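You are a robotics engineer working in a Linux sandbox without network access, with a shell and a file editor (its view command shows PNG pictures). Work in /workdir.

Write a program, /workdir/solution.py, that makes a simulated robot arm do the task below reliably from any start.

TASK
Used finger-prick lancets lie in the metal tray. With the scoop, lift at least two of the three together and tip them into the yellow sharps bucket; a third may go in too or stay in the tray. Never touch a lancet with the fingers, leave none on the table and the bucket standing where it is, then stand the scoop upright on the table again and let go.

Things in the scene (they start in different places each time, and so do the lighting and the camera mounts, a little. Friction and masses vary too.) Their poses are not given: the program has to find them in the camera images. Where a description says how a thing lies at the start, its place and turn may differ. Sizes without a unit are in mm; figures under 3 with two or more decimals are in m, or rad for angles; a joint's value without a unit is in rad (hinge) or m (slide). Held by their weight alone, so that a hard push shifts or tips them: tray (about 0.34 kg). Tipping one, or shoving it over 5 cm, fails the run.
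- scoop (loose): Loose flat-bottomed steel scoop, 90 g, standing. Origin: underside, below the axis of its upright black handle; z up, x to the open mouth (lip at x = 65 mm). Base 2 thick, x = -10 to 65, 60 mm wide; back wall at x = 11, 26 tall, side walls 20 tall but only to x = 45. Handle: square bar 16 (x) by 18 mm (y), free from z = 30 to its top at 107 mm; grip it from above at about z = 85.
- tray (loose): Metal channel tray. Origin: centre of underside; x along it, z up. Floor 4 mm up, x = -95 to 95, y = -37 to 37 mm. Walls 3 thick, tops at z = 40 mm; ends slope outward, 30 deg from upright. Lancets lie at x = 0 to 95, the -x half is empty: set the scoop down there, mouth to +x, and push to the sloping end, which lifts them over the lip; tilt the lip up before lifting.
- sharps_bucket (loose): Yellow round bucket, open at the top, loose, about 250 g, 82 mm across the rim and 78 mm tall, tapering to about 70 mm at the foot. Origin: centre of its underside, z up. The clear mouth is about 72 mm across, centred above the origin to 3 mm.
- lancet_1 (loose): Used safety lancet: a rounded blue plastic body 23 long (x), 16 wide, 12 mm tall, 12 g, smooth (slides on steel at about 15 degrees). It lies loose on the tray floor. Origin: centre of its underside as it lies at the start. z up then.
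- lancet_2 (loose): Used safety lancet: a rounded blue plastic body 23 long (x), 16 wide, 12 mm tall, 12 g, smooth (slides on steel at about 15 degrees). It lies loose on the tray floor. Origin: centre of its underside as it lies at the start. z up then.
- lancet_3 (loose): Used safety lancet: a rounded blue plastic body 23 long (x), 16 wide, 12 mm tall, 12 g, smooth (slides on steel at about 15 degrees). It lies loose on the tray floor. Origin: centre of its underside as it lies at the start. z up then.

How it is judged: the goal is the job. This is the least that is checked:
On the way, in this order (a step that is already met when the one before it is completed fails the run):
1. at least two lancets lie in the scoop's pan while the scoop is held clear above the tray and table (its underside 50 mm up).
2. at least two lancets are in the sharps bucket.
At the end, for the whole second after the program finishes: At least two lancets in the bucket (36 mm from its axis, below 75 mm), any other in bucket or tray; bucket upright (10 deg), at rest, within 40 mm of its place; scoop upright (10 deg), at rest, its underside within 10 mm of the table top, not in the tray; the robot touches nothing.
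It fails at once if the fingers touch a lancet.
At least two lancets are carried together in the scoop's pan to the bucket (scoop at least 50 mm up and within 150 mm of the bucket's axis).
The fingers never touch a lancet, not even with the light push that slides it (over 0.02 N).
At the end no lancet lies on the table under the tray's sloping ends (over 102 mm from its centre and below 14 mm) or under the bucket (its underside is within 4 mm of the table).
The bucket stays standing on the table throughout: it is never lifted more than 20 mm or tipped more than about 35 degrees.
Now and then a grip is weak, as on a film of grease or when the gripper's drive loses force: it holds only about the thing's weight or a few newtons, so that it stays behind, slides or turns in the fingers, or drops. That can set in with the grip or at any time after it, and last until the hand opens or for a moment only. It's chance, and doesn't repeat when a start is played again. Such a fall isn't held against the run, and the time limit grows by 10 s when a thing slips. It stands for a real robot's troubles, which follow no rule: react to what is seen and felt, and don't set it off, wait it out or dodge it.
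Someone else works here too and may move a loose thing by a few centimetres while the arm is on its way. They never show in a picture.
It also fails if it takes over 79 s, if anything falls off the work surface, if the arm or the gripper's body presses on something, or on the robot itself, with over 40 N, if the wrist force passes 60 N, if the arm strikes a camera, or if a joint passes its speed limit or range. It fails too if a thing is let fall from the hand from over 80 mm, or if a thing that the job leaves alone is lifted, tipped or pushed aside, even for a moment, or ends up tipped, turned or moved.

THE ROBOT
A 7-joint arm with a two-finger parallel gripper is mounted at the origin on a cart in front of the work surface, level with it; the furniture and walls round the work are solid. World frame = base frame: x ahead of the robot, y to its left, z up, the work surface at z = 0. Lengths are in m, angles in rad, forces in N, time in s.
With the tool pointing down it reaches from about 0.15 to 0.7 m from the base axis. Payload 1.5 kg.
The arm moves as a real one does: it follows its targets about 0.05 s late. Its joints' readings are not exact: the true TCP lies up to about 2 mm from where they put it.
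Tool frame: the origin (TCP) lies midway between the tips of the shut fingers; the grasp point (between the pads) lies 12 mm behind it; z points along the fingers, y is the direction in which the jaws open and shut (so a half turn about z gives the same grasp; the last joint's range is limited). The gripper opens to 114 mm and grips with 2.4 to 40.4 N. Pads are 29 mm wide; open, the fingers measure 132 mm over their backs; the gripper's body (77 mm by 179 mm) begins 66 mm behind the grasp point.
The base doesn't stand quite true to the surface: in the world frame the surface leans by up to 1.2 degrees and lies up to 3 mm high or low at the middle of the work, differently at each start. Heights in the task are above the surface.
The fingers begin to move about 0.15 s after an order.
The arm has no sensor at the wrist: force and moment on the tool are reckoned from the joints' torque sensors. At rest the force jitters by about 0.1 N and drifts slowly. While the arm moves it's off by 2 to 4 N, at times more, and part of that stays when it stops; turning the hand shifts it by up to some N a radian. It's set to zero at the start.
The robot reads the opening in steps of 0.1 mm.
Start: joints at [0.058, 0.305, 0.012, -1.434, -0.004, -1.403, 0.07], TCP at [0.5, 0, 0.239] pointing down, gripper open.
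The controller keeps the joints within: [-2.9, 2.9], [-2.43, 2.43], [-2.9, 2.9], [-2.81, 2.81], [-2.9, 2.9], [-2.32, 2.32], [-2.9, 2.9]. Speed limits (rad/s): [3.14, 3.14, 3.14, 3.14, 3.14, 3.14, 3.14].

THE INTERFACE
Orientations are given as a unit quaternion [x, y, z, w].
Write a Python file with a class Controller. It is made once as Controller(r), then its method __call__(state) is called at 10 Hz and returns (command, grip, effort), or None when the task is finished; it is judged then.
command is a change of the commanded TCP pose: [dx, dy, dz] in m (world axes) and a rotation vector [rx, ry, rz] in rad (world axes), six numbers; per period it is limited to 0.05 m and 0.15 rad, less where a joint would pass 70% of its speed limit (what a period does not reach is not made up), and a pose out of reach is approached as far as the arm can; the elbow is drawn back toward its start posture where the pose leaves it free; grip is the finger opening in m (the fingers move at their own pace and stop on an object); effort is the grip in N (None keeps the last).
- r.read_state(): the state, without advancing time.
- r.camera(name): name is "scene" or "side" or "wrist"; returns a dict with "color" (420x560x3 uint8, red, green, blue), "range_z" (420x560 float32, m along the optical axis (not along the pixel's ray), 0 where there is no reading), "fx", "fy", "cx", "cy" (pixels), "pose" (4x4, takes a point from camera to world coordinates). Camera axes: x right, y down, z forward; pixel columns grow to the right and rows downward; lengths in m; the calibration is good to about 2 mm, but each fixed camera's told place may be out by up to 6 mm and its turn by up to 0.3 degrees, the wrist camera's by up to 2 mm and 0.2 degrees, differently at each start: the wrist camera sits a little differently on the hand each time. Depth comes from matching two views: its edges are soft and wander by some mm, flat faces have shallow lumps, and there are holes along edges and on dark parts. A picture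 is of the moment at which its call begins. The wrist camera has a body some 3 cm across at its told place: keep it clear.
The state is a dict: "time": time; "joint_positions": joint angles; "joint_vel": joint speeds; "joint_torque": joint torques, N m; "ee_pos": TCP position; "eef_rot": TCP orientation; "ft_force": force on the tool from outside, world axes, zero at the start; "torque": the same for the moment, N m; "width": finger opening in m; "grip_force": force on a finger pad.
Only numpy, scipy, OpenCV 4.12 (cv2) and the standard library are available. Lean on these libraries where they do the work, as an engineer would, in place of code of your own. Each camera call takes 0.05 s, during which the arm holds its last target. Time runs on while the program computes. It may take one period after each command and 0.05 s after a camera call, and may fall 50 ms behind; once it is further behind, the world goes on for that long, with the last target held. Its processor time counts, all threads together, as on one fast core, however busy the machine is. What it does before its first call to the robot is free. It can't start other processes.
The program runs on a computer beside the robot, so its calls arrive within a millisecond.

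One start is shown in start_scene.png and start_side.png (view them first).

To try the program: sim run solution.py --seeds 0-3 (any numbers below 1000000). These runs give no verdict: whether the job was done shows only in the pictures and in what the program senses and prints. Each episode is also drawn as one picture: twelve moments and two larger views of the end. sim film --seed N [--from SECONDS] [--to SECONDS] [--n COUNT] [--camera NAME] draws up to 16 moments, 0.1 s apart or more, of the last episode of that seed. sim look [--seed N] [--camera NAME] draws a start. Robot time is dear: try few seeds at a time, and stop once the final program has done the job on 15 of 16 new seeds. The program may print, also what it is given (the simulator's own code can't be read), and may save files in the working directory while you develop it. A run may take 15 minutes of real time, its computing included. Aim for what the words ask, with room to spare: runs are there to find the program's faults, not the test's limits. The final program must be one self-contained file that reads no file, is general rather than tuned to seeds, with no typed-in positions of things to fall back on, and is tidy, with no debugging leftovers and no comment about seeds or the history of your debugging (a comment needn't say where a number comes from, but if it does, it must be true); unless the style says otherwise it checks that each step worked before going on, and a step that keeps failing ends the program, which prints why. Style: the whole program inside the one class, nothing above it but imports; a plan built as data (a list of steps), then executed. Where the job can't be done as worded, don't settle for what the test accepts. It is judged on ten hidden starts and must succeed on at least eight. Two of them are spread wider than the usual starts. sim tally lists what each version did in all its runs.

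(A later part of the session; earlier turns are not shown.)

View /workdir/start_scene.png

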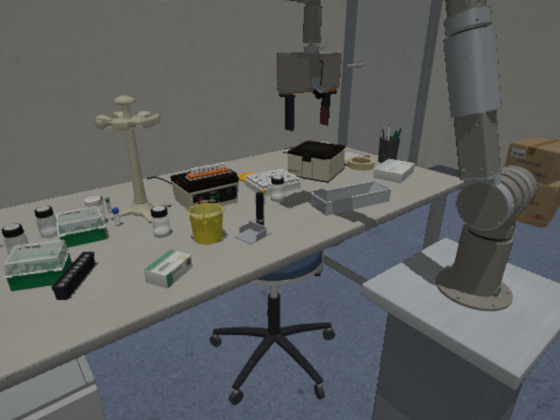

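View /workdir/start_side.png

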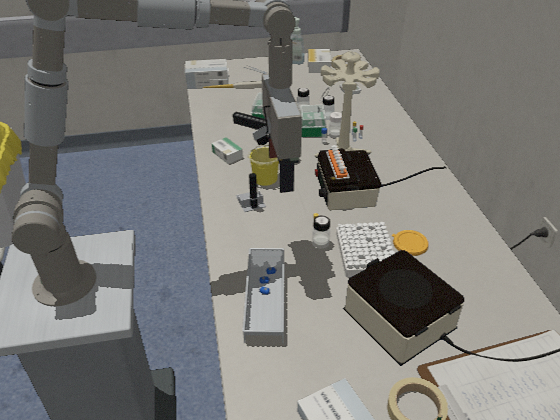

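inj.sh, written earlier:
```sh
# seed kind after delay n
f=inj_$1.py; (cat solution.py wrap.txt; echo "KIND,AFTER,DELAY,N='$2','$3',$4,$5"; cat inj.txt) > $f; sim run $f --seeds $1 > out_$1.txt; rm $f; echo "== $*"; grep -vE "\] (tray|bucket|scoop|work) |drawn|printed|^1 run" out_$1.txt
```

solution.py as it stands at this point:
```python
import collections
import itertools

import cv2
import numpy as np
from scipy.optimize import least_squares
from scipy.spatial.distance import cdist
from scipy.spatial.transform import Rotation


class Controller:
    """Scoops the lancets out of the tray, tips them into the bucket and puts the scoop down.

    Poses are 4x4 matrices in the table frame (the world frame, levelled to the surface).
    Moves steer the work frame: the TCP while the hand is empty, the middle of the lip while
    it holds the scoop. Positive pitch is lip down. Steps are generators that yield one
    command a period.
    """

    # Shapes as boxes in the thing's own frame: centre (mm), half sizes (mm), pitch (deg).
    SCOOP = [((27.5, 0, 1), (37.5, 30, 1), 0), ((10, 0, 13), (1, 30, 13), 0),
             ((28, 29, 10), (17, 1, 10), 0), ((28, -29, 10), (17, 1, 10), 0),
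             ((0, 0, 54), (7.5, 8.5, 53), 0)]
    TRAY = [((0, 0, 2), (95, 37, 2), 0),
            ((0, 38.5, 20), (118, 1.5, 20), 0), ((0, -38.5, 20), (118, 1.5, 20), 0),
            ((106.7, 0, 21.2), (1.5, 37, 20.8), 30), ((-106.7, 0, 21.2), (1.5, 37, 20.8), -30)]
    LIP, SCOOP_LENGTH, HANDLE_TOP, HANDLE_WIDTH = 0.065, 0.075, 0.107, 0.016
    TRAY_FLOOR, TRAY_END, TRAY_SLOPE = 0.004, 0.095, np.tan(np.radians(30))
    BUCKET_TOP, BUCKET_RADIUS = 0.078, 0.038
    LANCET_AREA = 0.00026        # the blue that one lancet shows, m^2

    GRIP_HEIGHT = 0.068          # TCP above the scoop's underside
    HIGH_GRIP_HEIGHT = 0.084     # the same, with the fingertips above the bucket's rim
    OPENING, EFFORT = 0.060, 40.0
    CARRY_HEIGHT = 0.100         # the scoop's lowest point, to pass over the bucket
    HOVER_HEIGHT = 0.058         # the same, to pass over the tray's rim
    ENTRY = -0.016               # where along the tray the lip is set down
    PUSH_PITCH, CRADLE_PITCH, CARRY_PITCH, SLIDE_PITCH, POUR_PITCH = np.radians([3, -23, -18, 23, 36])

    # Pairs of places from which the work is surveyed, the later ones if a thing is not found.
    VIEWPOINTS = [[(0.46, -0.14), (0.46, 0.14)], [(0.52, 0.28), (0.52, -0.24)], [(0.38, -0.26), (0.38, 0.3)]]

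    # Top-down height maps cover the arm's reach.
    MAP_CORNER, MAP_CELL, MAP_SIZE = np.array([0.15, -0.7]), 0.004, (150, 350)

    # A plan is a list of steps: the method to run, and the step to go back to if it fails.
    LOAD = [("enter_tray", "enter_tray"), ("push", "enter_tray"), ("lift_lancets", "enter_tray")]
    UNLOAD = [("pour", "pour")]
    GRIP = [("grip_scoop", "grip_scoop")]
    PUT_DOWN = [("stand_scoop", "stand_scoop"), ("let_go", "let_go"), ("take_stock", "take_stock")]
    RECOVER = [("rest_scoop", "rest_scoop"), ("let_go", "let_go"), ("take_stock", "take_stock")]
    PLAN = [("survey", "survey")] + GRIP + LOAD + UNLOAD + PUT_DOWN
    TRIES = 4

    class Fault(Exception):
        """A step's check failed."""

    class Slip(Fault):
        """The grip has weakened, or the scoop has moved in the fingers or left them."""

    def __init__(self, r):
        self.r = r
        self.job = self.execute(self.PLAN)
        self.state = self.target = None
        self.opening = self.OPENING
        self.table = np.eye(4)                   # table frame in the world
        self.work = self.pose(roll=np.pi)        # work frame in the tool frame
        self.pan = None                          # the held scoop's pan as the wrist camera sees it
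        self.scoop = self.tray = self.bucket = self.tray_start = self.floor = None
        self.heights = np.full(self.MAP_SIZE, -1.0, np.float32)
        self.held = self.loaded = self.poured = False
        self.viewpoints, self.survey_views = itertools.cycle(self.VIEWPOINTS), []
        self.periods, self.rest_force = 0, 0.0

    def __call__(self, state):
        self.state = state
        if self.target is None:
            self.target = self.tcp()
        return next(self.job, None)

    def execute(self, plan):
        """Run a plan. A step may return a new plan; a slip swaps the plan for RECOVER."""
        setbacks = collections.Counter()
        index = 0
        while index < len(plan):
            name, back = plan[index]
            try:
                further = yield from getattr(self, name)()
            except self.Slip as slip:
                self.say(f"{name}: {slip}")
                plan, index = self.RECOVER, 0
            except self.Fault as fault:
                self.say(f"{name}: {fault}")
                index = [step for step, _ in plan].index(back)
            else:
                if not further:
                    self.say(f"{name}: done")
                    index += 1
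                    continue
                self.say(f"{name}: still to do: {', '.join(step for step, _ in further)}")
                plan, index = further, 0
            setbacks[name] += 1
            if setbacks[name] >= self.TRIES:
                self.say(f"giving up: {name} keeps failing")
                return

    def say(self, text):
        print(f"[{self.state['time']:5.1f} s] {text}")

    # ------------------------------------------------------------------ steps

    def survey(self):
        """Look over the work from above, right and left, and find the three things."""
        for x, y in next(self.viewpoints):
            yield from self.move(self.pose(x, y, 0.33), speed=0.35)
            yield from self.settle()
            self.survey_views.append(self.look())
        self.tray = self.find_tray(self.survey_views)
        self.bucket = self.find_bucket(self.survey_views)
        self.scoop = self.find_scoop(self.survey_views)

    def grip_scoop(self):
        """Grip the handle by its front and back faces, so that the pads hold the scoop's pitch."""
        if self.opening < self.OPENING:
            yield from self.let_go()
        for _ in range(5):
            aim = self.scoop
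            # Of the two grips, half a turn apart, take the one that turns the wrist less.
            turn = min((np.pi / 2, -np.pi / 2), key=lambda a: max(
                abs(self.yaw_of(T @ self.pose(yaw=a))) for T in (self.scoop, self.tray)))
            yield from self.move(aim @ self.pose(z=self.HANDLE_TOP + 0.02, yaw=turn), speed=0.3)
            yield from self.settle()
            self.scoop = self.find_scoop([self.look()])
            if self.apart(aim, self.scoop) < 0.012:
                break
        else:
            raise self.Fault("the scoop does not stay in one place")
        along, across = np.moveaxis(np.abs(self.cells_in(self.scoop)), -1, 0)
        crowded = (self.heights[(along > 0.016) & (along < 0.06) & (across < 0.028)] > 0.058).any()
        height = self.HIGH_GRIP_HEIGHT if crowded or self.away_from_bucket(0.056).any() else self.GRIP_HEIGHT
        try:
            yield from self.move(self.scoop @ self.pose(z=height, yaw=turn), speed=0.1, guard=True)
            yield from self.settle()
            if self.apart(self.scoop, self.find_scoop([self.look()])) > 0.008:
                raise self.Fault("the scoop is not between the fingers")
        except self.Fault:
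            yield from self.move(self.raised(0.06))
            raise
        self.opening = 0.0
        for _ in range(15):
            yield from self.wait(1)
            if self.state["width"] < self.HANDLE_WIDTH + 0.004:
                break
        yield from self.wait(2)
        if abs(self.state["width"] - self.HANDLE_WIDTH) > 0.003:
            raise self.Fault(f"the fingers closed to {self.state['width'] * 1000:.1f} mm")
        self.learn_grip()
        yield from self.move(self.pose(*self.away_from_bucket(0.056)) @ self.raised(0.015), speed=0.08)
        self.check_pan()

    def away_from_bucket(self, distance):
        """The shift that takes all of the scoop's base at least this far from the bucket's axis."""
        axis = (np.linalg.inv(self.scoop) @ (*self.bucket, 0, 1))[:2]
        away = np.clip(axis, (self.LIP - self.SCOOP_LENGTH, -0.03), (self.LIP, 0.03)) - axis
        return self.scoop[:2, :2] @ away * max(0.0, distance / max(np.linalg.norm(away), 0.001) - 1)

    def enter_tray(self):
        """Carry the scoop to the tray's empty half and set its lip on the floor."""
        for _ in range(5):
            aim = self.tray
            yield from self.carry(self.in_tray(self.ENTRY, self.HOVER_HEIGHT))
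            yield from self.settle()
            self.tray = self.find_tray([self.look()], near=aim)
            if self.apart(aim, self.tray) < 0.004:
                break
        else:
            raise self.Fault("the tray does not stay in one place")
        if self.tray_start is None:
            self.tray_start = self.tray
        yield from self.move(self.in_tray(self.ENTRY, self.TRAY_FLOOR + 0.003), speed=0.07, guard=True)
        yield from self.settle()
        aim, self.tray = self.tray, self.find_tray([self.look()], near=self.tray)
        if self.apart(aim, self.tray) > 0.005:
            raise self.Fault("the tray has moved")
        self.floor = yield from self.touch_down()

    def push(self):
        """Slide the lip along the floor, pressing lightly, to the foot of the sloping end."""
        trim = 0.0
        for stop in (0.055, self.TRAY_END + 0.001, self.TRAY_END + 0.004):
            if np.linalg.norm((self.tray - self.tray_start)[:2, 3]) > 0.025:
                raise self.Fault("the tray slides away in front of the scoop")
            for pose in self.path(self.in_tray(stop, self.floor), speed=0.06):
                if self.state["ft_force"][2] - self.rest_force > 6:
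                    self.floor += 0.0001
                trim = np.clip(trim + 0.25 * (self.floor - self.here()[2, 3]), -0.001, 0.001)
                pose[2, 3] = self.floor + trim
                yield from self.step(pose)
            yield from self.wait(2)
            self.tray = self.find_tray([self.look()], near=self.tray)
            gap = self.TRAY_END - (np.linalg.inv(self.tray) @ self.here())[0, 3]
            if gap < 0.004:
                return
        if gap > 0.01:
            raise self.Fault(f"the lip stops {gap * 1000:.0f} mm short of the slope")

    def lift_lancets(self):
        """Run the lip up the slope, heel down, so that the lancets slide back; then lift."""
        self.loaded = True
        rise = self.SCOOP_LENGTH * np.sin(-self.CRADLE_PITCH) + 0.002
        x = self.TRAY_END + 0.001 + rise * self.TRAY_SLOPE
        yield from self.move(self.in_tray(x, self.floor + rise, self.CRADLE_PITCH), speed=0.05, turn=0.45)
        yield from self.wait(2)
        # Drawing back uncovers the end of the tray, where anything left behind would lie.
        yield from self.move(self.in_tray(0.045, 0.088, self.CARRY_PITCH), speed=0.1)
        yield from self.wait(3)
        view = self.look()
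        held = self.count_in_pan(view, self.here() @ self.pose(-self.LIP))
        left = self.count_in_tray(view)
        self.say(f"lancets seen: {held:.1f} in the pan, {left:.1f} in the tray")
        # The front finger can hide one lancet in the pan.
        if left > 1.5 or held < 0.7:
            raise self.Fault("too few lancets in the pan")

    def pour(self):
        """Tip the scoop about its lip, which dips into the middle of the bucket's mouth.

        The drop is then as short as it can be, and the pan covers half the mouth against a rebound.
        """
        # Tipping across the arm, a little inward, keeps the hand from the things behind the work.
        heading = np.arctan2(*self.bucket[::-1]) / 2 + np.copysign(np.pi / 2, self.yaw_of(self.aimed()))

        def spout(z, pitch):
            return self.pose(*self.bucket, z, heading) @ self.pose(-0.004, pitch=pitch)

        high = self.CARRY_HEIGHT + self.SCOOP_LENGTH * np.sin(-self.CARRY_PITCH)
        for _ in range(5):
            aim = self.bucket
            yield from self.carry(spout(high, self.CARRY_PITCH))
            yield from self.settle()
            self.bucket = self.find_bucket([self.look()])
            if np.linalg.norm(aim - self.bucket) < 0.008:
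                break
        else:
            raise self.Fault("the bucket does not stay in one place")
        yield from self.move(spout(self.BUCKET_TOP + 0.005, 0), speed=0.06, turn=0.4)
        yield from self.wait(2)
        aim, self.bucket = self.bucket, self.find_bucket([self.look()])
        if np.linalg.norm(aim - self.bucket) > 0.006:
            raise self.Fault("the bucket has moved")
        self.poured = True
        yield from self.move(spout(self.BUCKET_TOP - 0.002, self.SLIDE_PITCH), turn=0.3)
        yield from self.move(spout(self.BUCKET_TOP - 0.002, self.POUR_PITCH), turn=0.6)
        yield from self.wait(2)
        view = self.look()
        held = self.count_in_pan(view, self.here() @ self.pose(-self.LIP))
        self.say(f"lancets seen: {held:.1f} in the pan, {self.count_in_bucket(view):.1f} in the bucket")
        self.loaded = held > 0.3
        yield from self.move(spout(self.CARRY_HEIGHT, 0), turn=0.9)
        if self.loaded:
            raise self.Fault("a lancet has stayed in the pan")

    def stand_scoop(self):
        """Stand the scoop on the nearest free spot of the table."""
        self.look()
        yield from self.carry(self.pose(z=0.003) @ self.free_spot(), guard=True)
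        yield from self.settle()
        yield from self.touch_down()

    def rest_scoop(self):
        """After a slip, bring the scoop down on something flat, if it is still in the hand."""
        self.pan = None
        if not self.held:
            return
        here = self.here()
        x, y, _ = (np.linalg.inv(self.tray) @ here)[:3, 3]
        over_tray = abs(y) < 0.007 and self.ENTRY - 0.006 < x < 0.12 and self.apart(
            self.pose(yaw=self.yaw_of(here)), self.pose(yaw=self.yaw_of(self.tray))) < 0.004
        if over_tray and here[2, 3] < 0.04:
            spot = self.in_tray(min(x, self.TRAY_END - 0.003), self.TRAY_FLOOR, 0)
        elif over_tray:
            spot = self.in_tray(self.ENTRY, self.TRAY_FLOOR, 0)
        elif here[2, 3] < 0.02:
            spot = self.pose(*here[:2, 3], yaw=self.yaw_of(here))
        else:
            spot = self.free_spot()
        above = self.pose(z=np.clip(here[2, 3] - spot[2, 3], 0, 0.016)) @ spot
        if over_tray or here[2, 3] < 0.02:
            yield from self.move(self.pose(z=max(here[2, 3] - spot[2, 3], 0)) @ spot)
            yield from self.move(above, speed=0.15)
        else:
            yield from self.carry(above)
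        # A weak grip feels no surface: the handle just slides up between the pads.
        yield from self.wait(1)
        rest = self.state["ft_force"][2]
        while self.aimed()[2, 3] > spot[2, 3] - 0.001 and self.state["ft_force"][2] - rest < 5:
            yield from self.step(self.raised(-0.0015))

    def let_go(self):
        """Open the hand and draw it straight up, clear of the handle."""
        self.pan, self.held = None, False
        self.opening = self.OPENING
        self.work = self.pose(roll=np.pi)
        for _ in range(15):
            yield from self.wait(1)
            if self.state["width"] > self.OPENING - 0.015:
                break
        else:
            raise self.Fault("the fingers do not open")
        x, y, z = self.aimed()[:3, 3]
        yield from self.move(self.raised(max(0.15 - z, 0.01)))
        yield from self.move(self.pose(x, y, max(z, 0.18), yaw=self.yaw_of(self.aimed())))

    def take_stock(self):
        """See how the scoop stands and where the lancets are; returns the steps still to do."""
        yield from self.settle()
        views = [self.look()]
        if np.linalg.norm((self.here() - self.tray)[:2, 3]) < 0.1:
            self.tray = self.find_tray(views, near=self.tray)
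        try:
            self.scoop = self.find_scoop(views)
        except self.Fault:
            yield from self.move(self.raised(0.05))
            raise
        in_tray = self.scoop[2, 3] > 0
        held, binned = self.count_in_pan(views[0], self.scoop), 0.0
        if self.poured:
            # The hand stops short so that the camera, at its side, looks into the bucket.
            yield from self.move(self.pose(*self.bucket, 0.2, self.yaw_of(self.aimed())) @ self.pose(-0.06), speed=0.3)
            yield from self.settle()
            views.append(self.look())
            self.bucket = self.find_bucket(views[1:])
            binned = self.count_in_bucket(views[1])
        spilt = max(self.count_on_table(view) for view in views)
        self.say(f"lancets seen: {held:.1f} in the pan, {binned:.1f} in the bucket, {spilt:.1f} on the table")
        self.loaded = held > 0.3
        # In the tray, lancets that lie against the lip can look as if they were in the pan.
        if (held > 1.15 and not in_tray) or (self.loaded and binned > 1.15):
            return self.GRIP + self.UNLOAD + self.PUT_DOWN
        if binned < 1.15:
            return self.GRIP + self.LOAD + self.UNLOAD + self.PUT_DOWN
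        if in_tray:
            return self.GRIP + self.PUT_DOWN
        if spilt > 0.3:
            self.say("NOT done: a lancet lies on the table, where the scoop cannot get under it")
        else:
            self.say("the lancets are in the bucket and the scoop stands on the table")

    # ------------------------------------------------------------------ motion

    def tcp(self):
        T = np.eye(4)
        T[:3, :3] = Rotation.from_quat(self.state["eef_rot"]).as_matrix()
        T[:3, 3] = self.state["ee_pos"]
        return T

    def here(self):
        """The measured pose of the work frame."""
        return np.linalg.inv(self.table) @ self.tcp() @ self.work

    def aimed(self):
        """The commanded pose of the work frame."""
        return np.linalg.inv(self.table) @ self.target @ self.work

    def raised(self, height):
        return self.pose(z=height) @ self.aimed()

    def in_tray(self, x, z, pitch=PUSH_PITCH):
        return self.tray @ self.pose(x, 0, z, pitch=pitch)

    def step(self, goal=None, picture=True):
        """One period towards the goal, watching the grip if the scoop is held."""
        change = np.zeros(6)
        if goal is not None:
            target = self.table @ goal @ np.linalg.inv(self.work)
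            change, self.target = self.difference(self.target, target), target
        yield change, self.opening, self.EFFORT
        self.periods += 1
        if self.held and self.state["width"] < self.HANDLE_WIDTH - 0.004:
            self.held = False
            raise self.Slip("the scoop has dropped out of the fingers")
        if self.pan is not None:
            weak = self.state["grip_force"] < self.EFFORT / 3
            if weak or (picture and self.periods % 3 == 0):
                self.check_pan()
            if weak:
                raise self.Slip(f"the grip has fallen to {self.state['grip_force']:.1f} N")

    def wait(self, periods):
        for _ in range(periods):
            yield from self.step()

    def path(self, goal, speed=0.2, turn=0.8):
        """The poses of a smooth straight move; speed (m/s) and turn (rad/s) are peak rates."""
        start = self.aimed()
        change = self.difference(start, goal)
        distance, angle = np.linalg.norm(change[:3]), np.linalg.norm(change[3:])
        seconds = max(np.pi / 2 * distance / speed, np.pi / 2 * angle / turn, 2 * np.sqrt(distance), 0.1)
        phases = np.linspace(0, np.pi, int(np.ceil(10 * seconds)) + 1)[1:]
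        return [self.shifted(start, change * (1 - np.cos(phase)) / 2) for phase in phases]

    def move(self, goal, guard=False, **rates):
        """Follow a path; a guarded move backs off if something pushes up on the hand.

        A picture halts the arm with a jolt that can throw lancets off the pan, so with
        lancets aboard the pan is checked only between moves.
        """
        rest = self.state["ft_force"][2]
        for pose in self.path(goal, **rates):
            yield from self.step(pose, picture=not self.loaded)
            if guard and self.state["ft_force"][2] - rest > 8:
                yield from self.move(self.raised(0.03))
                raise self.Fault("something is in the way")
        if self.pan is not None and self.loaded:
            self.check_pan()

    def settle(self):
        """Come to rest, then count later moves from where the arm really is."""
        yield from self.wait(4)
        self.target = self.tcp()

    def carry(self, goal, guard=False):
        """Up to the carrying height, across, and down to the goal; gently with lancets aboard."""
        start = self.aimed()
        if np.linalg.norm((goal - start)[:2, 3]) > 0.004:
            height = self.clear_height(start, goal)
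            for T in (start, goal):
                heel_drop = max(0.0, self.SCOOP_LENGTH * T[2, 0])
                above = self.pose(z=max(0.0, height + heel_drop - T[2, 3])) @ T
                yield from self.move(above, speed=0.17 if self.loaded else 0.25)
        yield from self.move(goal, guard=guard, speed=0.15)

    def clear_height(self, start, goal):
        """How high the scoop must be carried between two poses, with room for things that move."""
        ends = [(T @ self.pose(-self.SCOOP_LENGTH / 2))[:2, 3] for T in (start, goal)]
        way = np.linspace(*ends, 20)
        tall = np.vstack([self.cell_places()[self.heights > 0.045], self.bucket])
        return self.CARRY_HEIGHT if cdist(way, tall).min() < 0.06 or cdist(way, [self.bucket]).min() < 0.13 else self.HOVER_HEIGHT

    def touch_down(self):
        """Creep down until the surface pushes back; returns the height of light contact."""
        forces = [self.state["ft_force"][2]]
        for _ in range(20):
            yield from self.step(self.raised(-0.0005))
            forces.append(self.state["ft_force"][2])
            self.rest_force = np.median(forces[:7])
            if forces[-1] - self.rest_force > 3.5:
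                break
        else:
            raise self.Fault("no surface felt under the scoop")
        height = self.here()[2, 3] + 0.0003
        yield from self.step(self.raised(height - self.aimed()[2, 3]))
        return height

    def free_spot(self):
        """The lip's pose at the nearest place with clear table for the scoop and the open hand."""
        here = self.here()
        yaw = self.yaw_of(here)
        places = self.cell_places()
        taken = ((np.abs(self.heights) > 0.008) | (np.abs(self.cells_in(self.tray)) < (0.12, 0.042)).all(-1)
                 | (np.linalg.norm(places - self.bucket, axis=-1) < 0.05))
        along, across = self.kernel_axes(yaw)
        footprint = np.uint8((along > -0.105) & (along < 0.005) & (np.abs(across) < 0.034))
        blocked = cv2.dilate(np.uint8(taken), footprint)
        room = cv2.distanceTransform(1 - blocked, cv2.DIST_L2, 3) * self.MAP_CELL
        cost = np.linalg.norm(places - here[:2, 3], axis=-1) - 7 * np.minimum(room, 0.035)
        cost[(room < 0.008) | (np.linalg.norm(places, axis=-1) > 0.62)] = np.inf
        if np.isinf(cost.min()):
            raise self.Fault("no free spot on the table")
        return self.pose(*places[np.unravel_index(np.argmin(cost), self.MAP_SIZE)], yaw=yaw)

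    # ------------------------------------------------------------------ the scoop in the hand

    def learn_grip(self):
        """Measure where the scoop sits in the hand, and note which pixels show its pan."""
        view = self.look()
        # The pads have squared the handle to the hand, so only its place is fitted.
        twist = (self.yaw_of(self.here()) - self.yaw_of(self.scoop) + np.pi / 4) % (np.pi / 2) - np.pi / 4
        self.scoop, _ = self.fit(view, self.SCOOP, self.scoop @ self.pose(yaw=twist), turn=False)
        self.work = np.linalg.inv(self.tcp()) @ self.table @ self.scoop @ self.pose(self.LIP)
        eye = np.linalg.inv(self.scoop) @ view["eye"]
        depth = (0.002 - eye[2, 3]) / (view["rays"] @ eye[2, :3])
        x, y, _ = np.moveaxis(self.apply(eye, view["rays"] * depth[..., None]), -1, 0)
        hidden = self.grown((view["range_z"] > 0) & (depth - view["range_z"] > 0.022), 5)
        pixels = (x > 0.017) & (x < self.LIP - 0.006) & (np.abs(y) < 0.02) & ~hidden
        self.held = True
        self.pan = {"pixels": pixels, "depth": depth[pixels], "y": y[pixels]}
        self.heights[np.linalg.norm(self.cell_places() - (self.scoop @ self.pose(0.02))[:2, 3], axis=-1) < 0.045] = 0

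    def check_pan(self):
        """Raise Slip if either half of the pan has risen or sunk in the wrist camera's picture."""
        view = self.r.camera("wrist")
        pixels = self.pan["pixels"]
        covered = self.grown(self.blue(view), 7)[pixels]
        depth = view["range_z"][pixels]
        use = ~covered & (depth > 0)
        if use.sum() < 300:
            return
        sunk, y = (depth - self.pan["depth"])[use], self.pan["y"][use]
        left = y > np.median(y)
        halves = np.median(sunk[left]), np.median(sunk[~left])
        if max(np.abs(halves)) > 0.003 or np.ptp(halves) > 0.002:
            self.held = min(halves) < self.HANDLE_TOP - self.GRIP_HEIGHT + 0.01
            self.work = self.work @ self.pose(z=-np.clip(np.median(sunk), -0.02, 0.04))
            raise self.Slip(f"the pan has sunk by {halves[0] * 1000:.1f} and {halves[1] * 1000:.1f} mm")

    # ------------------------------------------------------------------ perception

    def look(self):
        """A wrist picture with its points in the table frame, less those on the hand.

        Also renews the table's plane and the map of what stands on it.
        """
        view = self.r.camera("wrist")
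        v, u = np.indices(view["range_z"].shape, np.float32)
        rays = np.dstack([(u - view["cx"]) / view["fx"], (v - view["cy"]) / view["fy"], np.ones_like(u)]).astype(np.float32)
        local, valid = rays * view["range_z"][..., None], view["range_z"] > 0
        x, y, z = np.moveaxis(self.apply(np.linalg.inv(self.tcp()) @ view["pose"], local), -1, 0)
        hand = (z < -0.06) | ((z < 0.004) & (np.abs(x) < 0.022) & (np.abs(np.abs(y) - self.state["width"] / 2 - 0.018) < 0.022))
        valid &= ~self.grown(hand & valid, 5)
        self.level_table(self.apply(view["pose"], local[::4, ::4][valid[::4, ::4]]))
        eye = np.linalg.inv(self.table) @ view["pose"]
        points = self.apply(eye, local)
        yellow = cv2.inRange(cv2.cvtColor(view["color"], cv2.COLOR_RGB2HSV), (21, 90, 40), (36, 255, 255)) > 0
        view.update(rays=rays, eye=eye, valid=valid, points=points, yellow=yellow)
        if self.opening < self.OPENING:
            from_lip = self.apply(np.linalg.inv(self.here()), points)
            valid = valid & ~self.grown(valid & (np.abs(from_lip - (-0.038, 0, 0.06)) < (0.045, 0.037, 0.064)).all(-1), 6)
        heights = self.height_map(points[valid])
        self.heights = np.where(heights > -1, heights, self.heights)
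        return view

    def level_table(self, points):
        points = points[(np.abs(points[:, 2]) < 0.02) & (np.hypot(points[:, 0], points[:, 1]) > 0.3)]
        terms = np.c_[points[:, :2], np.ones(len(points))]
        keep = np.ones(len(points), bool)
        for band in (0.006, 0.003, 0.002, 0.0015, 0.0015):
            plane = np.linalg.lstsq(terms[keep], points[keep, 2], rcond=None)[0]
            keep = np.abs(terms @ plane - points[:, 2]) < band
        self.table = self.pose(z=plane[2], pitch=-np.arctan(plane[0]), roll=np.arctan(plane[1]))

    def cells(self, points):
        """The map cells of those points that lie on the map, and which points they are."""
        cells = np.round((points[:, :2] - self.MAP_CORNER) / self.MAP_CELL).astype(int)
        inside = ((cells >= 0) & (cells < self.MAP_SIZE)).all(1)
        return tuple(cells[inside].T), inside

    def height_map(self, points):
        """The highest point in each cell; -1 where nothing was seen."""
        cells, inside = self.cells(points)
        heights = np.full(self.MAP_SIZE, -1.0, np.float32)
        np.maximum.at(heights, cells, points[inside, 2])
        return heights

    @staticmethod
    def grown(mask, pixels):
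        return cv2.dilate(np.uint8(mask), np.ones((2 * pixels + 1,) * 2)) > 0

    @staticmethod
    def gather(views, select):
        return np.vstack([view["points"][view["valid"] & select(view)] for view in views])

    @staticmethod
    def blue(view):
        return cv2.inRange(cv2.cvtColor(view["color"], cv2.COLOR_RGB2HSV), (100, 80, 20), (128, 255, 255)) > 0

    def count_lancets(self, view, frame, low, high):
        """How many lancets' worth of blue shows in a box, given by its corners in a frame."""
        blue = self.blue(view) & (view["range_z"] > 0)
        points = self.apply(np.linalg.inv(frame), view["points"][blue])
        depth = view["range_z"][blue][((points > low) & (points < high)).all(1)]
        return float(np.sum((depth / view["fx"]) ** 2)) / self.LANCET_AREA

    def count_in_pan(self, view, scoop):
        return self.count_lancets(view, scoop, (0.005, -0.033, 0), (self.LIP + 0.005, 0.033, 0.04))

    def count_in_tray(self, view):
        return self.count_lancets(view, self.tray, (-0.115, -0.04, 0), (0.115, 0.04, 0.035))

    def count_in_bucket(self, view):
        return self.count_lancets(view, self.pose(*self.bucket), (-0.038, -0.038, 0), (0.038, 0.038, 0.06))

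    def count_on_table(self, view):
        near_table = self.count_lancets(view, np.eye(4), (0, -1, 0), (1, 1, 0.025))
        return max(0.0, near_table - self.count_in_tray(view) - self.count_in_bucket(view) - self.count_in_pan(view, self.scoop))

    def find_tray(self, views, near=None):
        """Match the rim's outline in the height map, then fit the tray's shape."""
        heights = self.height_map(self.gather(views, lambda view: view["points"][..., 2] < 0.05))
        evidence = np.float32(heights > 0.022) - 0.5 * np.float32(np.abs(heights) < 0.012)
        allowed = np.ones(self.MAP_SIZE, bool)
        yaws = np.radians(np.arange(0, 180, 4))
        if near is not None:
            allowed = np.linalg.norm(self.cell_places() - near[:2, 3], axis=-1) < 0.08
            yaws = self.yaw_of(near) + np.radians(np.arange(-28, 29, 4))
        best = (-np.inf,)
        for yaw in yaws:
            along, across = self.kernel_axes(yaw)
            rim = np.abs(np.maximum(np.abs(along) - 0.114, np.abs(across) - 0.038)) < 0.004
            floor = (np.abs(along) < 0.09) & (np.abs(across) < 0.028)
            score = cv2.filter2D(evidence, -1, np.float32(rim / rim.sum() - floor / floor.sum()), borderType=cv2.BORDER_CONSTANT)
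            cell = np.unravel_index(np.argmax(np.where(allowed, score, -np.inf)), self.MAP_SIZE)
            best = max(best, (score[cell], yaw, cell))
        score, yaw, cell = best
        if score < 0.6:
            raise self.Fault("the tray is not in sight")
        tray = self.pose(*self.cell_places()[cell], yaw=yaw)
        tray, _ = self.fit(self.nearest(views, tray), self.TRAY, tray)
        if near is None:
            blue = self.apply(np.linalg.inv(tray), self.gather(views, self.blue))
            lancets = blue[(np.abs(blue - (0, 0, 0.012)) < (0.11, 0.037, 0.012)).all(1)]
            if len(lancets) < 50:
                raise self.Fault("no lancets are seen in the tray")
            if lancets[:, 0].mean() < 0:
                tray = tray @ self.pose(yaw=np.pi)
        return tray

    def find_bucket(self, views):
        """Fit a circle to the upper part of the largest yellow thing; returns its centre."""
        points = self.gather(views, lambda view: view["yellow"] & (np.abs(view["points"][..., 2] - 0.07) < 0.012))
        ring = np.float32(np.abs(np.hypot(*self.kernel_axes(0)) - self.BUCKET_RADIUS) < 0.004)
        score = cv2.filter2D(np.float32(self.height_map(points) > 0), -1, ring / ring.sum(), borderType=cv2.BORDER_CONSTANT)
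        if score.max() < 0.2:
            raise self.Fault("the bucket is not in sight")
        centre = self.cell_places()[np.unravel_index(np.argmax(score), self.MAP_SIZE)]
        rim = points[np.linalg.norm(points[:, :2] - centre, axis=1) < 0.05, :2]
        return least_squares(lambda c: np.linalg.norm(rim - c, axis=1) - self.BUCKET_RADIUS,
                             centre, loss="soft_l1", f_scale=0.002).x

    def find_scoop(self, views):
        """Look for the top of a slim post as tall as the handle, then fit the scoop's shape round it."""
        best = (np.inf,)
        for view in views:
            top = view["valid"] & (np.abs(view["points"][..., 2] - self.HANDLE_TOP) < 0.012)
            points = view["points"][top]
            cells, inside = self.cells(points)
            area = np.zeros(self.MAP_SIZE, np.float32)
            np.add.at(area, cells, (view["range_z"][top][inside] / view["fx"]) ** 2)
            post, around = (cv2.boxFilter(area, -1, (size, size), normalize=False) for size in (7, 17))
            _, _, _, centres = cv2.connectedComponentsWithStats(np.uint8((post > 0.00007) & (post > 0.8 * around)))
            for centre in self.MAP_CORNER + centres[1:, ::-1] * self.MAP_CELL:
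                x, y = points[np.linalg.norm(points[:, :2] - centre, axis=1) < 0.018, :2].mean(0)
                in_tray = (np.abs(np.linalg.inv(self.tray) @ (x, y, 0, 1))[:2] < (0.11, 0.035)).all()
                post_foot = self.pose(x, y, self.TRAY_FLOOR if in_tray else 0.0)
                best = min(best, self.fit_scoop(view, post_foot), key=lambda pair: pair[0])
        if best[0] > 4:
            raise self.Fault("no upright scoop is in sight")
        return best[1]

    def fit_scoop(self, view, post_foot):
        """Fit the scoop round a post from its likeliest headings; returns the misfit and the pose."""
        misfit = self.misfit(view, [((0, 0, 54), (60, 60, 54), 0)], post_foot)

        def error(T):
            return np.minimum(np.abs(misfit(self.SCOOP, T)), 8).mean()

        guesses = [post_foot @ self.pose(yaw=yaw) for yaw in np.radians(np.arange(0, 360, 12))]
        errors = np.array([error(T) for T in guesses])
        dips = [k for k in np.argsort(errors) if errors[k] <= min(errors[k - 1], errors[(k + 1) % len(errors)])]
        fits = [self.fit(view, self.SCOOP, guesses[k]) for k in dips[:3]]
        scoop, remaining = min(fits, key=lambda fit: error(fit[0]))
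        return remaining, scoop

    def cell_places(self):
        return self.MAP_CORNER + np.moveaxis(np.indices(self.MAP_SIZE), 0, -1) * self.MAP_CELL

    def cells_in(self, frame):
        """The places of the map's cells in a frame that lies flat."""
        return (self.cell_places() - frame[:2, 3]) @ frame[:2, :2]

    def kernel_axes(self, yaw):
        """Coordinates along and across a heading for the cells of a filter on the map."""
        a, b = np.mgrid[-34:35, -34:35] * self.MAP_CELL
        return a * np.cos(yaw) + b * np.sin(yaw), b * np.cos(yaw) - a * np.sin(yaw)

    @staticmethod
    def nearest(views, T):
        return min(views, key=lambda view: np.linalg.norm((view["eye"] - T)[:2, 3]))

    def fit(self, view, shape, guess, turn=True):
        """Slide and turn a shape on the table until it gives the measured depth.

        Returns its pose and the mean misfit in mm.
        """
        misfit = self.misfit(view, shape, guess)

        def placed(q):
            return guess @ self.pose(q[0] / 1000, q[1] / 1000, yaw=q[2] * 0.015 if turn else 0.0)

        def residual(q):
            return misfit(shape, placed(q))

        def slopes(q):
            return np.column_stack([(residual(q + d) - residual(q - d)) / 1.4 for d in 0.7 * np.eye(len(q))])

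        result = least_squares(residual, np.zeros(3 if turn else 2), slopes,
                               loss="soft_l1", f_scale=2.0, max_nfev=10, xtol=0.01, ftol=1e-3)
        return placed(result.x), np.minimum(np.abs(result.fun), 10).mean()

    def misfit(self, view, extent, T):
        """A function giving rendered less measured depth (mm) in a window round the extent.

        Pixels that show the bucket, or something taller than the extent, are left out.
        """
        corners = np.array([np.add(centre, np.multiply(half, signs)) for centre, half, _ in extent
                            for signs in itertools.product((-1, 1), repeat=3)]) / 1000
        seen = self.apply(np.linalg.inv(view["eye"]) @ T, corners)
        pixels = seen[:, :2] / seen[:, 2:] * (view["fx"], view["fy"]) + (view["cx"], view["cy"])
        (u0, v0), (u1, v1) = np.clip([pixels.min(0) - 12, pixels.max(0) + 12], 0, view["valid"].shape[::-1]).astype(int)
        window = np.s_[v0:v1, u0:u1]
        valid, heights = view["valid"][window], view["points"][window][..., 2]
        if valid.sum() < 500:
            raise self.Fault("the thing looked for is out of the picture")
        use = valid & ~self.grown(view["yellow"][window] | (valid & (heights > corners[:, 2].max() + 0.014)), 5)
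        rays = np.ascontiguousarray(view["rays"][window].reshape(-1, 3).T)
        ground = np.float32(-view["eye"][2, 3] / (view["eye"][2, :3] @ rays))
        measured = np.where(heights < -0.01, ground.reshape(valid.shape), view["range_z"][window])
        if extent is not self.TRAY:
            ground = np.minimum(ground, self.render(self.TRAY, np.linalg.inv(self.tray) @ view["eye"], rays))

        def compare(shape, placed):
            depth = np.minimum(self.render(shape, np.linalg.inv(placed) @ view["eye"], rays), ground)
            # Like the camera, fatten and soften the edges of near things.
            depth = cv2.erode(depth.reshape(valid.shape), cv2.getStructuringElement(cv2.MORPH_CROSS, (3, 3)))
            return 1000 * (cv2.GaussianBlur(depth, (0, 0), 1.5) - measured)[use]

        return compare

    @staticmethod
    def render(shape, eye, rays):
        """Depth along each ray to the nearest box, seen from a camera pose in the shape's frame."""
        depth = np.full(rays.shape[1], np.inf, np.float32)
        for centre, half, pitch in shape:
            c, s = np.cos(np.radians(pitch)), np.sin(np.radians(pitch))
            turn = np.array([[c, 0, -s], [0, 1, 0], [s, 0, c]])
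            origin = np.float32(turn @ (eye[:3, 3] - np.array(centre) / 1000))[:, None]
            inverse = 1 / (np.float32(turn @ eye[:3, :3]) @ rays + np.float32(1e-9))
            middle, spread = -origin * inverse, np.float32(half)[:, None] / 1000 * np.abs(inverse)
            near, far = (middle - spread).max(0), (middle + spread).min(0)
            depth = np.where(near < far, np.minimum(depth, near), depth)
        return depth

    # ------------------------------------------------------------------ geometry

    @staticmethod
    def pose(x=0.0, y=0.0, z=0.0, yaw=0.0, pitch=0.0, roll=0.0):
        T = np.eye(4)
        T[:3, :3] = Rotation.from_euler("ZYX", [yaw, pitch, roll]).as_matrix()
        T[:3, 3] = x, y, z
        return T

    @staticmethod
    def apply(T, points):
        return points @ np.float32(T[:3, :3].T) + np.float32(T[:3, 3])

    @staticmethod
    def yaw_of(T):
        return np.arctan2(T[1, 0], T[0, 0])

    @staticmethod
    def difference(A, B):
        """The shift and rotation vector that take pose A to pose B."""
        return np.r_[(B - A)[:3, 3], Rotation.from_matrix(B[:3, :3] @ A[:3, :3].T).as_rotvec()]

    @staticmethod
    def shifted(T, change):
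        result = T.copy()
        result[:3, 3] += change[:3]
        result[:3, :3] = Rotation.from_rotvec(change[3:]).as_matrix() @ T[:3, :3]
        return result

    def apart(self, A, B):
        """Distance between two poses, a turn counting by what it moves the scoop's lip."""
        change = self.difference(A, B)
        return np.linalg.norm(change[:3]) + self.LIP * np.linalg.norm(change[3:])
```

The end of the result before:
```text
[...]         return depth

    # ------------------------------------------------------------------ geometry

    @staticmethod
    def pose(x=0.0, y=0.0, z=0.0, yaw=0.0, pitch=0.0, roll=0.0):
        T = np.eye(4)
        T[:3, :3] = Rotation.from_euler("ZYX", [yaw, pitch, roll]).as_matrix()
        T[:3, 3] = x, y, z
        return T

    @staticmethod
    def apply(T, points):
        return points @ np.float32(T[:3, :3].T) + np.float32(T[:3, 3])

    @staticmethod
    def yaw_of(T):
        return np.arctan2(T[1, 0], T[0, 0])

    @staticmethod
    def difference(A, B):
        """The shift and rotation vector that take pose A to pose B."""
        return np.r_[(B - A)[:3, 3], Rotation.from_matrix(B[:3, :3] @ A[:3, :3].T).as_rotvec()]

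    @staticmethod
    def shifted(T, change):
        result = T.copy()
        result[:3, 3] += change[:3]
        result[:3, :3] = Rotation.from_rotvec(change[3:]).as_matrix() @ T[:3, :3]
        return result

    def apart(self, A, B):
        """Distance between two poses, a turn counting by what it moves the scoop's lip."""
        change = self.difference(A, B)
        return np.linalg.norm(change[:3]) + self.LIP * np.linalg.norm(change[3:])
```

```bash
cd /workdir; cat > edit.py <<'E'
import re
s=open('solution.py').read()
def rep(a,b):
    global s
    assert a in s,a
    s=s.replace(a,b)
rep('''            self.held = min(halves) < self.HANDLE_TOP - self.GRIP_HEIGHT + 0.01
            self.work = self.work @ self.pose(z=-np.clip(np.median(sunk), -0.02, 0.04))
''','''            self.sunk = np.clip(np.median(sunk), -0.02, self.HANDLE_TOP - self.GRIP_HEIGHT)
            self.work = self.work @ self.pose(z=-self.sunk)
''')
rep("        self.held = True\n","        self.held, self.sunk = True, 0.0\n")
rep("self.periods, self.rest_force = 0, 0.0","self.periods, self.rest_force, self.sunk = 0, 0.0, 0.0")
rep('''        rest = self.state["ft_force"][2]
        while self.aimed()[2, 3] > spot[2, 3] - 0.001 and''','''        rest, lowest = self.state["ft_force"][2], spot[2, 3] - max(self.sunk, 0) - 0.001
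        while self.aimed()[2, 3] > lowest and''')
s=s.replace("self.held","self.holding")
s=re.sub(r'\bheld\b(?=( = |, binned|:\.1f| [<>] ))','in_pan',s)
rep("the largest yellow thing","the yellow bucket")
rep('''        return self.CARRY_HEIGHT if cdist(way, tall).min() < 0.06 or cdist(way, [self.bucket]).min() < 0.13 else self.HOVER_HEIGHT
''','''        crowded = cdist(way, tall).min() < 0.06 or cdist(way, [self.bucket]).min() < 0.13
        return self.CARRY_HEIGHT if crowded else self.HOVER_HEIGHT
''')
rep('''        return max(0.0, near_table - self.count_in_tray(view) - self.count_in_bucket(view) - self.count_in_pan(view, self.scoop))
''','''        contained = self.count_in_tray(view) + self.count_in_bucket(view) + self.count_in_pan(view, self.scoop)
        return max(0.0, near_table - contained)
''')
rep('''        rays = np.dstack([(u - view["cx"]) / view["fx"], (v - view["cy"]) / view["fy"], np.ones_like(u)]).astype(np.float32)
''','''        rays = np.float32(np.dstack([(u - view["cx"]) / view["fx"], (v - view["cy"]) / view["fy"], np.ones_like(u)]))
''')
rep('''        hand = (z < -0.06) | ((z < 0.004) & (np.abs(x) < 0.022) & (np.abs(np.abs(y) - self.state["width"] / 2 - 0.018) < 0.022))
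        valid &= ~self.grown(hand & valid, 5)
''','''        fingers = (z < 0.004) & (np.abs(x) < 0.022) & (np.abs(np.abs(y) - self.state["width"] / 2 - 0.018) < 0.022)
        valid &= ~self.grown((fingers | (z < -0.06)) & valid, 5)
''')
rep('''            valid = valid & ~self.grown(valid & (np.abs(from_lip - (-0.038, 0, 0.06)) < (0.045, 0.037, 0.064)).all(-1), 6)
''','''            on_scoop = (np.abs(from_lip - (-0.038, 0, 0.06)) < (0.045, 0.037, 0.064)).all(-1)
            valid = valid & ~self.grown(valid & on_scoop, 6)
''')
rep('''            score = cv2.filter2D(evidence, -1, np.float32(rim / rim.sum() - floor / floor.sum()), borderType=cv2.BORDER_CONSTANT)
''','''            score = self.match(evidence, rim / rim.sum() - floor / floor.sum())
''')
rep('''        ring = np.float32(np.abs(np.hypot(*self.kernel_axes(0)) - self.BUCKET_RADIUS) < 0.004)
        score = cv2.filter2D(np.float32(self.height_map(points) > 0), -1, ring / ring.sum(), borderType=cv2.BORDER_CONSTANT)
''','''        ring = np.abs(np.hypot(*self.kernel_axes(0)) - self.BUCKET_RADIUS) < 0.004
        score = self.match(self.height_map(points) > 0, ring / ring.sum())
''')
rep('''    @staticmethod
    def nearest''','''    @staticmethod
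    def match(evidence, kernel):
        return cv2.filter2D(np.float32(evidence), -1, np.float32(kernel), borderType=cv2.BORDER_CONSTANT)

    @staticmethod
    def nearest''')
rep('''        (u0, v0), (u1, v1) = np.clip([pixels.min(0) - 12, pixels.max(0) + 12], 0, view["valid"].shape[::-1]).astype(int)
''','''        bounds = np.clip([pixels.min(0) - 12, pixels.max(0) + 12], 0, view["valid"].shape[::-1])
        (u0, v0), (u1, v1) = bounds.astype(int)
''')
open('solution.py','w').write(s)
E
python3 edit.py; grep -n "held" solution.py; awk 'length>120' solution.py; sed -n 300,470p solution.py
sh inj.sh 21 force enter_tray 3.6 0; sh inj.sh 24 force push 1.2 0;  sh inj.sh 25 force lift_lancets 6.0 0; sh inj.sh 26 gap pour 0.3 1
```

```text
68:        self.pan = None                          # the held scoop's pan as the wrist camera sees it
372:        """One period towards the goal, watching the grip if the scoop is held."""
        """Open the hand and draw it straight up, clear of the handle."""
        self.pan, self.holding = None, False
        self.opening = self.OPENING
        self.work = self.pose(roll=np.pi)
        for _ in range(15):
            yield from self.wait(1)
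            if self.state["width"] > self.OPENING - 0.015:
                break
        else:
            raise self.Fault("the fingers do not open")
        x, y, z = self.aimed()[:3, 3]
        yield from self.move(self.raised(max(0.15 - z, 0.01)))
        yield from self.move(self.pose(x, y, max(z, 0.18), yaw=self.yaw_of(self.aimed())))

    def take_stock(self):
        """See how the scoop stands and where the lancets are; returns the steps still to do."""
        yield from self.settle()
        views = [self.look()]
        if np.linalg.norm((self.here() - self.tray)[:2, 3]) < 0.1:
            self.tray = self.find_tray(views, near=self.tray)
        try:
            self.scoop = self.find_scoop(views)
        except self.Fault:
            yield from self.move(self.raised(0.05))
            raise
        in_tray = self.scoop[2, 3] > 0
        in_pan, binned = self.count_in_pan(views[0], self.scoop), 0.0
        if self.poured:
            # The hand stops short so that the camera, at its side, looks into the bucket.
            yield from self.move(self.pose(*self.bucket, 0.2, self.yaw_of(self.aimed())) @ self.pose(-0.06), speed=0.3)
            yield from self.settle()
            views.append(self.look())
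            self.bucket = self.find_bucket(views[1:])
            binned = self.count_in_bucket(views[1])
        spilt = max(self.count_on_table(view) for view in views)
        self.say(f"lancets seen: {in_pan:.1f} in the pan, {binned:.1f} in the bucket, {spilt:.1f} on the table")
        self.loaded = in_pan > 0.3
        # In the tray, lancets that lie against the lip can look as if they were in the pan.
        if (in_pan > 1.15 and not in_tray) or (self.loaded and binned > 1.15):
            return self.GRIP + self.UNLOAD + self.PUT_DOWN
        if binned < 1.15:
            return self.GRIP + self.LOAD + self.UNLOAD + self.PUT_DOWN
        if in_tray:
            return self.GRIP + self.PUT_DOWN
        if spilt > 0.3:
            self.say("NOT done: a lancet lies on the table, where the scoop cannot get under it")
        else:
            self.say("the lancets are in the bucket and the scoop stands on the table")

    # ------------------------------------------------------------------ motion

    def tcp(self):
        T = np.eye(4)
        T[:3, :3] = Rotation.from_quat(self.state["eef_rot"]).as_matrix()
        T[:3, 3] = self.state["ee_pos"]
        return T

    def here(self):
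        """The measured pose of the work frame."""
        return np.linalg.inv(self.table) @ self.tcp() @ self.work

    def aimed(self):
        """The commanded pose of the work frame."""
        return np.linalg.inv(self.table) @ self.target @ self.work

    def raised(self, height):
        return self.pose(z=height) @ self.aimed()

    def in_tray(self, x, z, pitch=PUSH_PITCH):
        return self.tray @ self.pose(x, 0, z, pitch=pitch)

    def step(self, goal=None, picture=True):
        """One period towards the goal, watching the grip if the scoop is held."""
        change = np.zeros(6)
        if goal is not None:
            target = self.table @ goal @ np.linalg.inv(self.work)
            change, self.target = self.difference(self.target, target), target
        yield change, self.opening, self.EFFORT
        self.periods += 1
        if self.holding and self.state["width"] < self.HANDLE_WIDTH - 0.004:
            self.holding = False
            raise self.Slip("the scoop has dropped out of the fingers")
        if self.pan is not None:
            weak = self.state["grip_force"] < self.EFFORT / 3
            if weak or (picture and self.periods % 3 == 0):
                self.check_pan()
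            if weak:
                raise self.Slip(f"the grip has fallen to {self.state['grip_force']:.1f} N")

    def wait(self, periods):
        for _ in range(periods):
            yield from self.step()

    def path(self, goal, speed=0.2, turn=0.8):
        """The poses of a smooth straight move; speed (m/s) and turn (rad/s) are peak rates."""
        start = self.aimed()
        change = self.difference(start, goal)
        distance, angle = np.linalg.norm(change[:3]), np.linalg.norm(change[3:])
        seconds = max(np.pi / 2 * distance / speed, np.pi / 2 * angle / turn, 2 * np.sqrt(distance), 0.1)
        phases = np.linspace(0, np.pi, int(np.ceil(10 * seconds)) + 1)[1:]
        return [self.shifted(start, change * (1 - np.cos(phase)) / 2) for phase in phases]

    def move(self, goal, guard=False, **rates):
        """Follow a path; a guarded move backs off if something pushes up on the hand.

        A picture halts the arm with a jolt that can throw lancets off the pan, so with
        lancets aboard the pan is checked only between moves.
        """
        rest = self.state["ft_force"][2]
        for pose in self.path(goal, **rates):
            yield from self.step(pose, picture=not self.loaded)
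            if guard and self.state["ft_force"][2] - rest > 8:
                yield from self.move(self.raised(0.03))
                raise self.Fault("something is in the way")
        if self.pan is not None and self.loaded:
            self.check_pan()

    def settle(self):
        """Come to rest, then count later moves from where the arm really is."""
        yield from self.wait(4)
        self.target = self.tcp()

    def carry(self, goal, guard=False):
        """Up to the carrying height, across, and down to the goal; gently with lancets aboard."""
        start = self.aimed()
        if np.linalg.norm((goal - start)[:2, 3]) > 0.004:
            height = self.clear_height(start, goal)
            for T in (start, goal):
                heel_drop = max(0.0, self.SCOOP_LENGTH * T[2, 0])
                above = self.pose(z=max(0.0, height + heel_drop - T[2, 3])) @ T
                yield from self.move(above, speed=0.17 if self.loaded else 0.25)
        yield from self.move(goal, guard=guard, speed=0.15)

    def clear_height(self, start, goal):
        """How high the scoop must be carried between two poses, with room for things that move."""
        ends = [(T @ self.pose(-self.SCOOP_LENGTH / 2))[:2, 3] for T in (start, goal)]
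        way = np.linspace(*ends, 20)
        tall = np.vstack([self.cell_places()[self.heights > 0.045], self.bucket])
        crowded = cdist(way, tall).min() < 0.06 or cdist(way, [self.bucket]).min() < 0.13
        return self.CARRY_HEIGHT if crowded else self.HOVER_HEIGHT

    def touch_down(self):
        """Creep down until the surface pushes back; returns the height of light contact."""
        forces = [self.state["ft_force"][2]]
        for _ in range(20):
            yield from self.step(self.raised(-0.0005))
            forces.append(self.state["ft_force"][2])
            self.rest_force = np.median(forces[:7])
            if forces[-1] - self.rest_force > 3.5:
                break
        else:
            raise self.Fault("no surface felt under the scoop")
        height = self.here()[2, 3] + 0.0003
        yield from self.step(self.raised(height - self.aimed()[2, 3]))
        return height

    def free_spot(self):
        """The lip's pose at the nearest place with clear table for the scoop and the open hand."""
        here = self.here()
        yaw = self.yaw_of(here)
        places = self.cell_places()
        taken = ((np.abs(self.heights) > 0.008) | (np.abs(self.cells_in(self.tray)) < (0.12, 0.042)).all(-1)
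                 | (np.linalg.norm(places - self.bucket, axis=-1) < 0.05))
        along, across = self.kernel_axes(yaw)
        footprint = np.uint8((along > -0.105) & (along < 0.005) & (np.abs(across) < 0.034))
        blocked = cv2.dilate(np.uint8(taken), footprint)
        room = cv2.distanceTransform(1 - blocked, cv2.DIST_L2, 3) * self.MAP_CELL
        cost = np.linalg.norm(places - here[:2, 3], axis=-1) - 7 * np.minimum(room, 0.035)
        cost[(room < 0.008) | (np.linalg.norm(places, axis=-1) > 0.62)] = np.inf
        if np.isinf(cost.min()):
            raise self.Fault("no free spot on the table")
== 21 force enter_tray 3.6 0
seed 21: ran (62.1 s, 3.3 s of it while the program computed)
  peaks (forces smoothed over 0.04 s; joint_speed as a share of its limit): {'wrist_N': 7.69, 'joint_speed': 0.5}
    [  3.0 s] survey: done
    [  8.6 s] grip_scoop: done
    [ 16.8 s] enter_tray: done
    INJECT force 20.4
    [ 20.5 s] push: the grip has fallen to 2.4 N
    [ 21.1 s] rest_scoop: done
    [ 22.6 s] let_go: done
    [ 23.1 s] lancets seen: 2.8 in the pan, 0.0 in the bucket, 0.0 on the table
    [ 23.1 s] take_stock: still to do: grip_scoop, enter_tray, push, lift_lancets, pour, stand_scoop, let_go, take_stock
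    [ 27.5 s] grip_scoop: done
    [ 33.8 s] enter_tray: done
    [ 38.0 s] push: done
    [ 41.9 s] lancets seen: 2.4 in the pan, 0.0 in the tray
    [ 41.9 s] lift_lancets: done
    [ 52.0 s] lancets seen: 0.0 in the pan, 1.1 in the bucket
    [ 53.3 s] pour: done
    [ 57.2 s] stand_scoop: done
    [ 58.8 s] let_go: done
    [ 60.7 s] lancets seen: 0.0 in the pan, 2.5 in the bucket, 0.0 on the table
    [ 60.7 s] the lancets are in the bucket and the scoop stands on the table
    [ 60.7 s] take_stock: done
    d/run28_5442.pkl
== 24 force push 1.2 0
seed 24: ran (74.08 s, 4.53 s of it while the program computed)
  peaks (forces smoothed over 0.04 s; joint_speed as a share of its limit): {'wrist_N': 6.45, 'joint_speed': 0.54}; upsets: ['scoop was moved 35 mm at 4.2 s']
    [  3.0 s] survey: done
    [  9.5 s] grip_scoop: done
    [ 19.0 s] enter_tray: done
    [ 23.1 s] push: done
    INJECT force 24.3667
    [ 24.5 s] lift_lancets: the grip has fallen to 2.4 N
    [ 26.5 s] rest_scoop: done
    [ 28.0 s] let_go: done
    [ 28.4 s] lancets seen: 2.7 in the pan, 0.0 in the bucket, 0.0 on the table
    [ 28.4 s] take_stock: still to do: grip_scoop, enter_tray, push, lift_lancets, pour, stand_scoop, let_go, take_stock
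    [ 32.6 s] grip_scoop: the pan has sunk by 3.8 and 3.4 mm
    [ 33.9 s] rest_scoop: done
    [ 35.5 s] let_go: done
    [ 35.9 s] lancets seen: 2.6 in the pan, 0.0 in the bucket, 0.0 on the table
    [ 35.9 s] take_stock: still to do: grip_scoop, enter_tray, push, lift_lancets, pour, stand_scoop, let_go, take_stock
    [ 40.5 s] grip_scoop: done
    [ 46.9 s] enter_tray: done
    [ 51.0 s] push: done
    [ 55.0 s] lancets seen: 2.0 in the pan, 0.0 in the tray
    [ 55.0 s] lift_lancets: done
    [ 64.2 s] lancets seen: 0.0 in the pan, 1.3 in the bucket
    [ 65.5 s] pour: done
    [ 69.0 s] stand_scoop: done
    [ 70.7 s] let_go: done
    [ 72.7 s] lancets seen: 0.0 in the pan, 2.6 in the bucket, 0.0 on the table
    [ 72.7 s] the lancets are in the bucket and the scoop stands on the table
    [ 72.7 s] take_stock: done
    d/run29_3679.pkl
== 25 force lift_lancets 6.0 0
seed 25: ran (40.28 s, 1.88 s of it while the program computed)
  peaks (forces smoothed over 0.04 s; joint_speed as a share of its limit): {'wrist_N': 10.34, 'joint_speed': 0.33}
    [  3.0 s] survey: done
    [  8.5 s] grip_scoop: done
    [ 17.8 s] enter_tray: done
    [ 22.0 s] push: done
    [ 25.9 s] lancets seen: 2.5 in the pan, 0.0 in the tray
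    [ 25.9 s] lift_lancets: done
    INJECT force 31.9667
    [ 32.1 s] pour: the grip has fallen to 2.4 N
    [ 35.5 s] rest_scoop: done
    [ 37.1 s] let_go: done
    [ 38.9 s] lancets seen: 0.0 in the pan, 2.6 in the bucket, 0.0 on the table
    [ 38.9 s] the lancets are in the bucket and the scoop stands on the table
    [ 38.9 s] take_stock: done
    d/run30_55.pkl
== 26 gap pour 0.3 1
seed 26: ran (43.28 s, 1.93 s of it while the program computed)
  peaks (forces smoothed over 0.04 s; joint_speed as a share of its limit): {'wrist_N': 7.37, 'joint_speed': 0.55}
    [  3.0 s] survey: done
    [  8.5 s] grip_scoop: done
    [ 16.3 s] enter_tray: done
    [ 20.6 s] push: done
    [ 24.6 s] lancets seen: 2.0 in the pan, 0.0 in the tray
    [ 24.6 s] lift_lancets: done
    [ 35.0 s] lancets seen: 0.0 in the pan, 2.5 in the bucket
    [ 36.3 s] pour: done
    INJECT gap 36.5833
    [ 36.9 s] stand_scoop: the pan has sunk by 32.7 and 31.9 mm
    [ 37.1 s] rest_scoop: the scoop has dropped out of the fingers
    [ 37.1 s] rest_scoop: done
    [ 38.2 s] let_go: done
    [ 39.1 s] take_stock: no upright scoop is in sight
    [ 40.1 s] take_stock: no upright scoop is in sight
    [ 41.0 s] take_stock: no upright scoop is in sight
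    [ 42.0 s] take_stock: no upright scoop is in sight
    [ 42.0 s] giving up: take_stock keeps failing
    d/run31_5233.pkl
```

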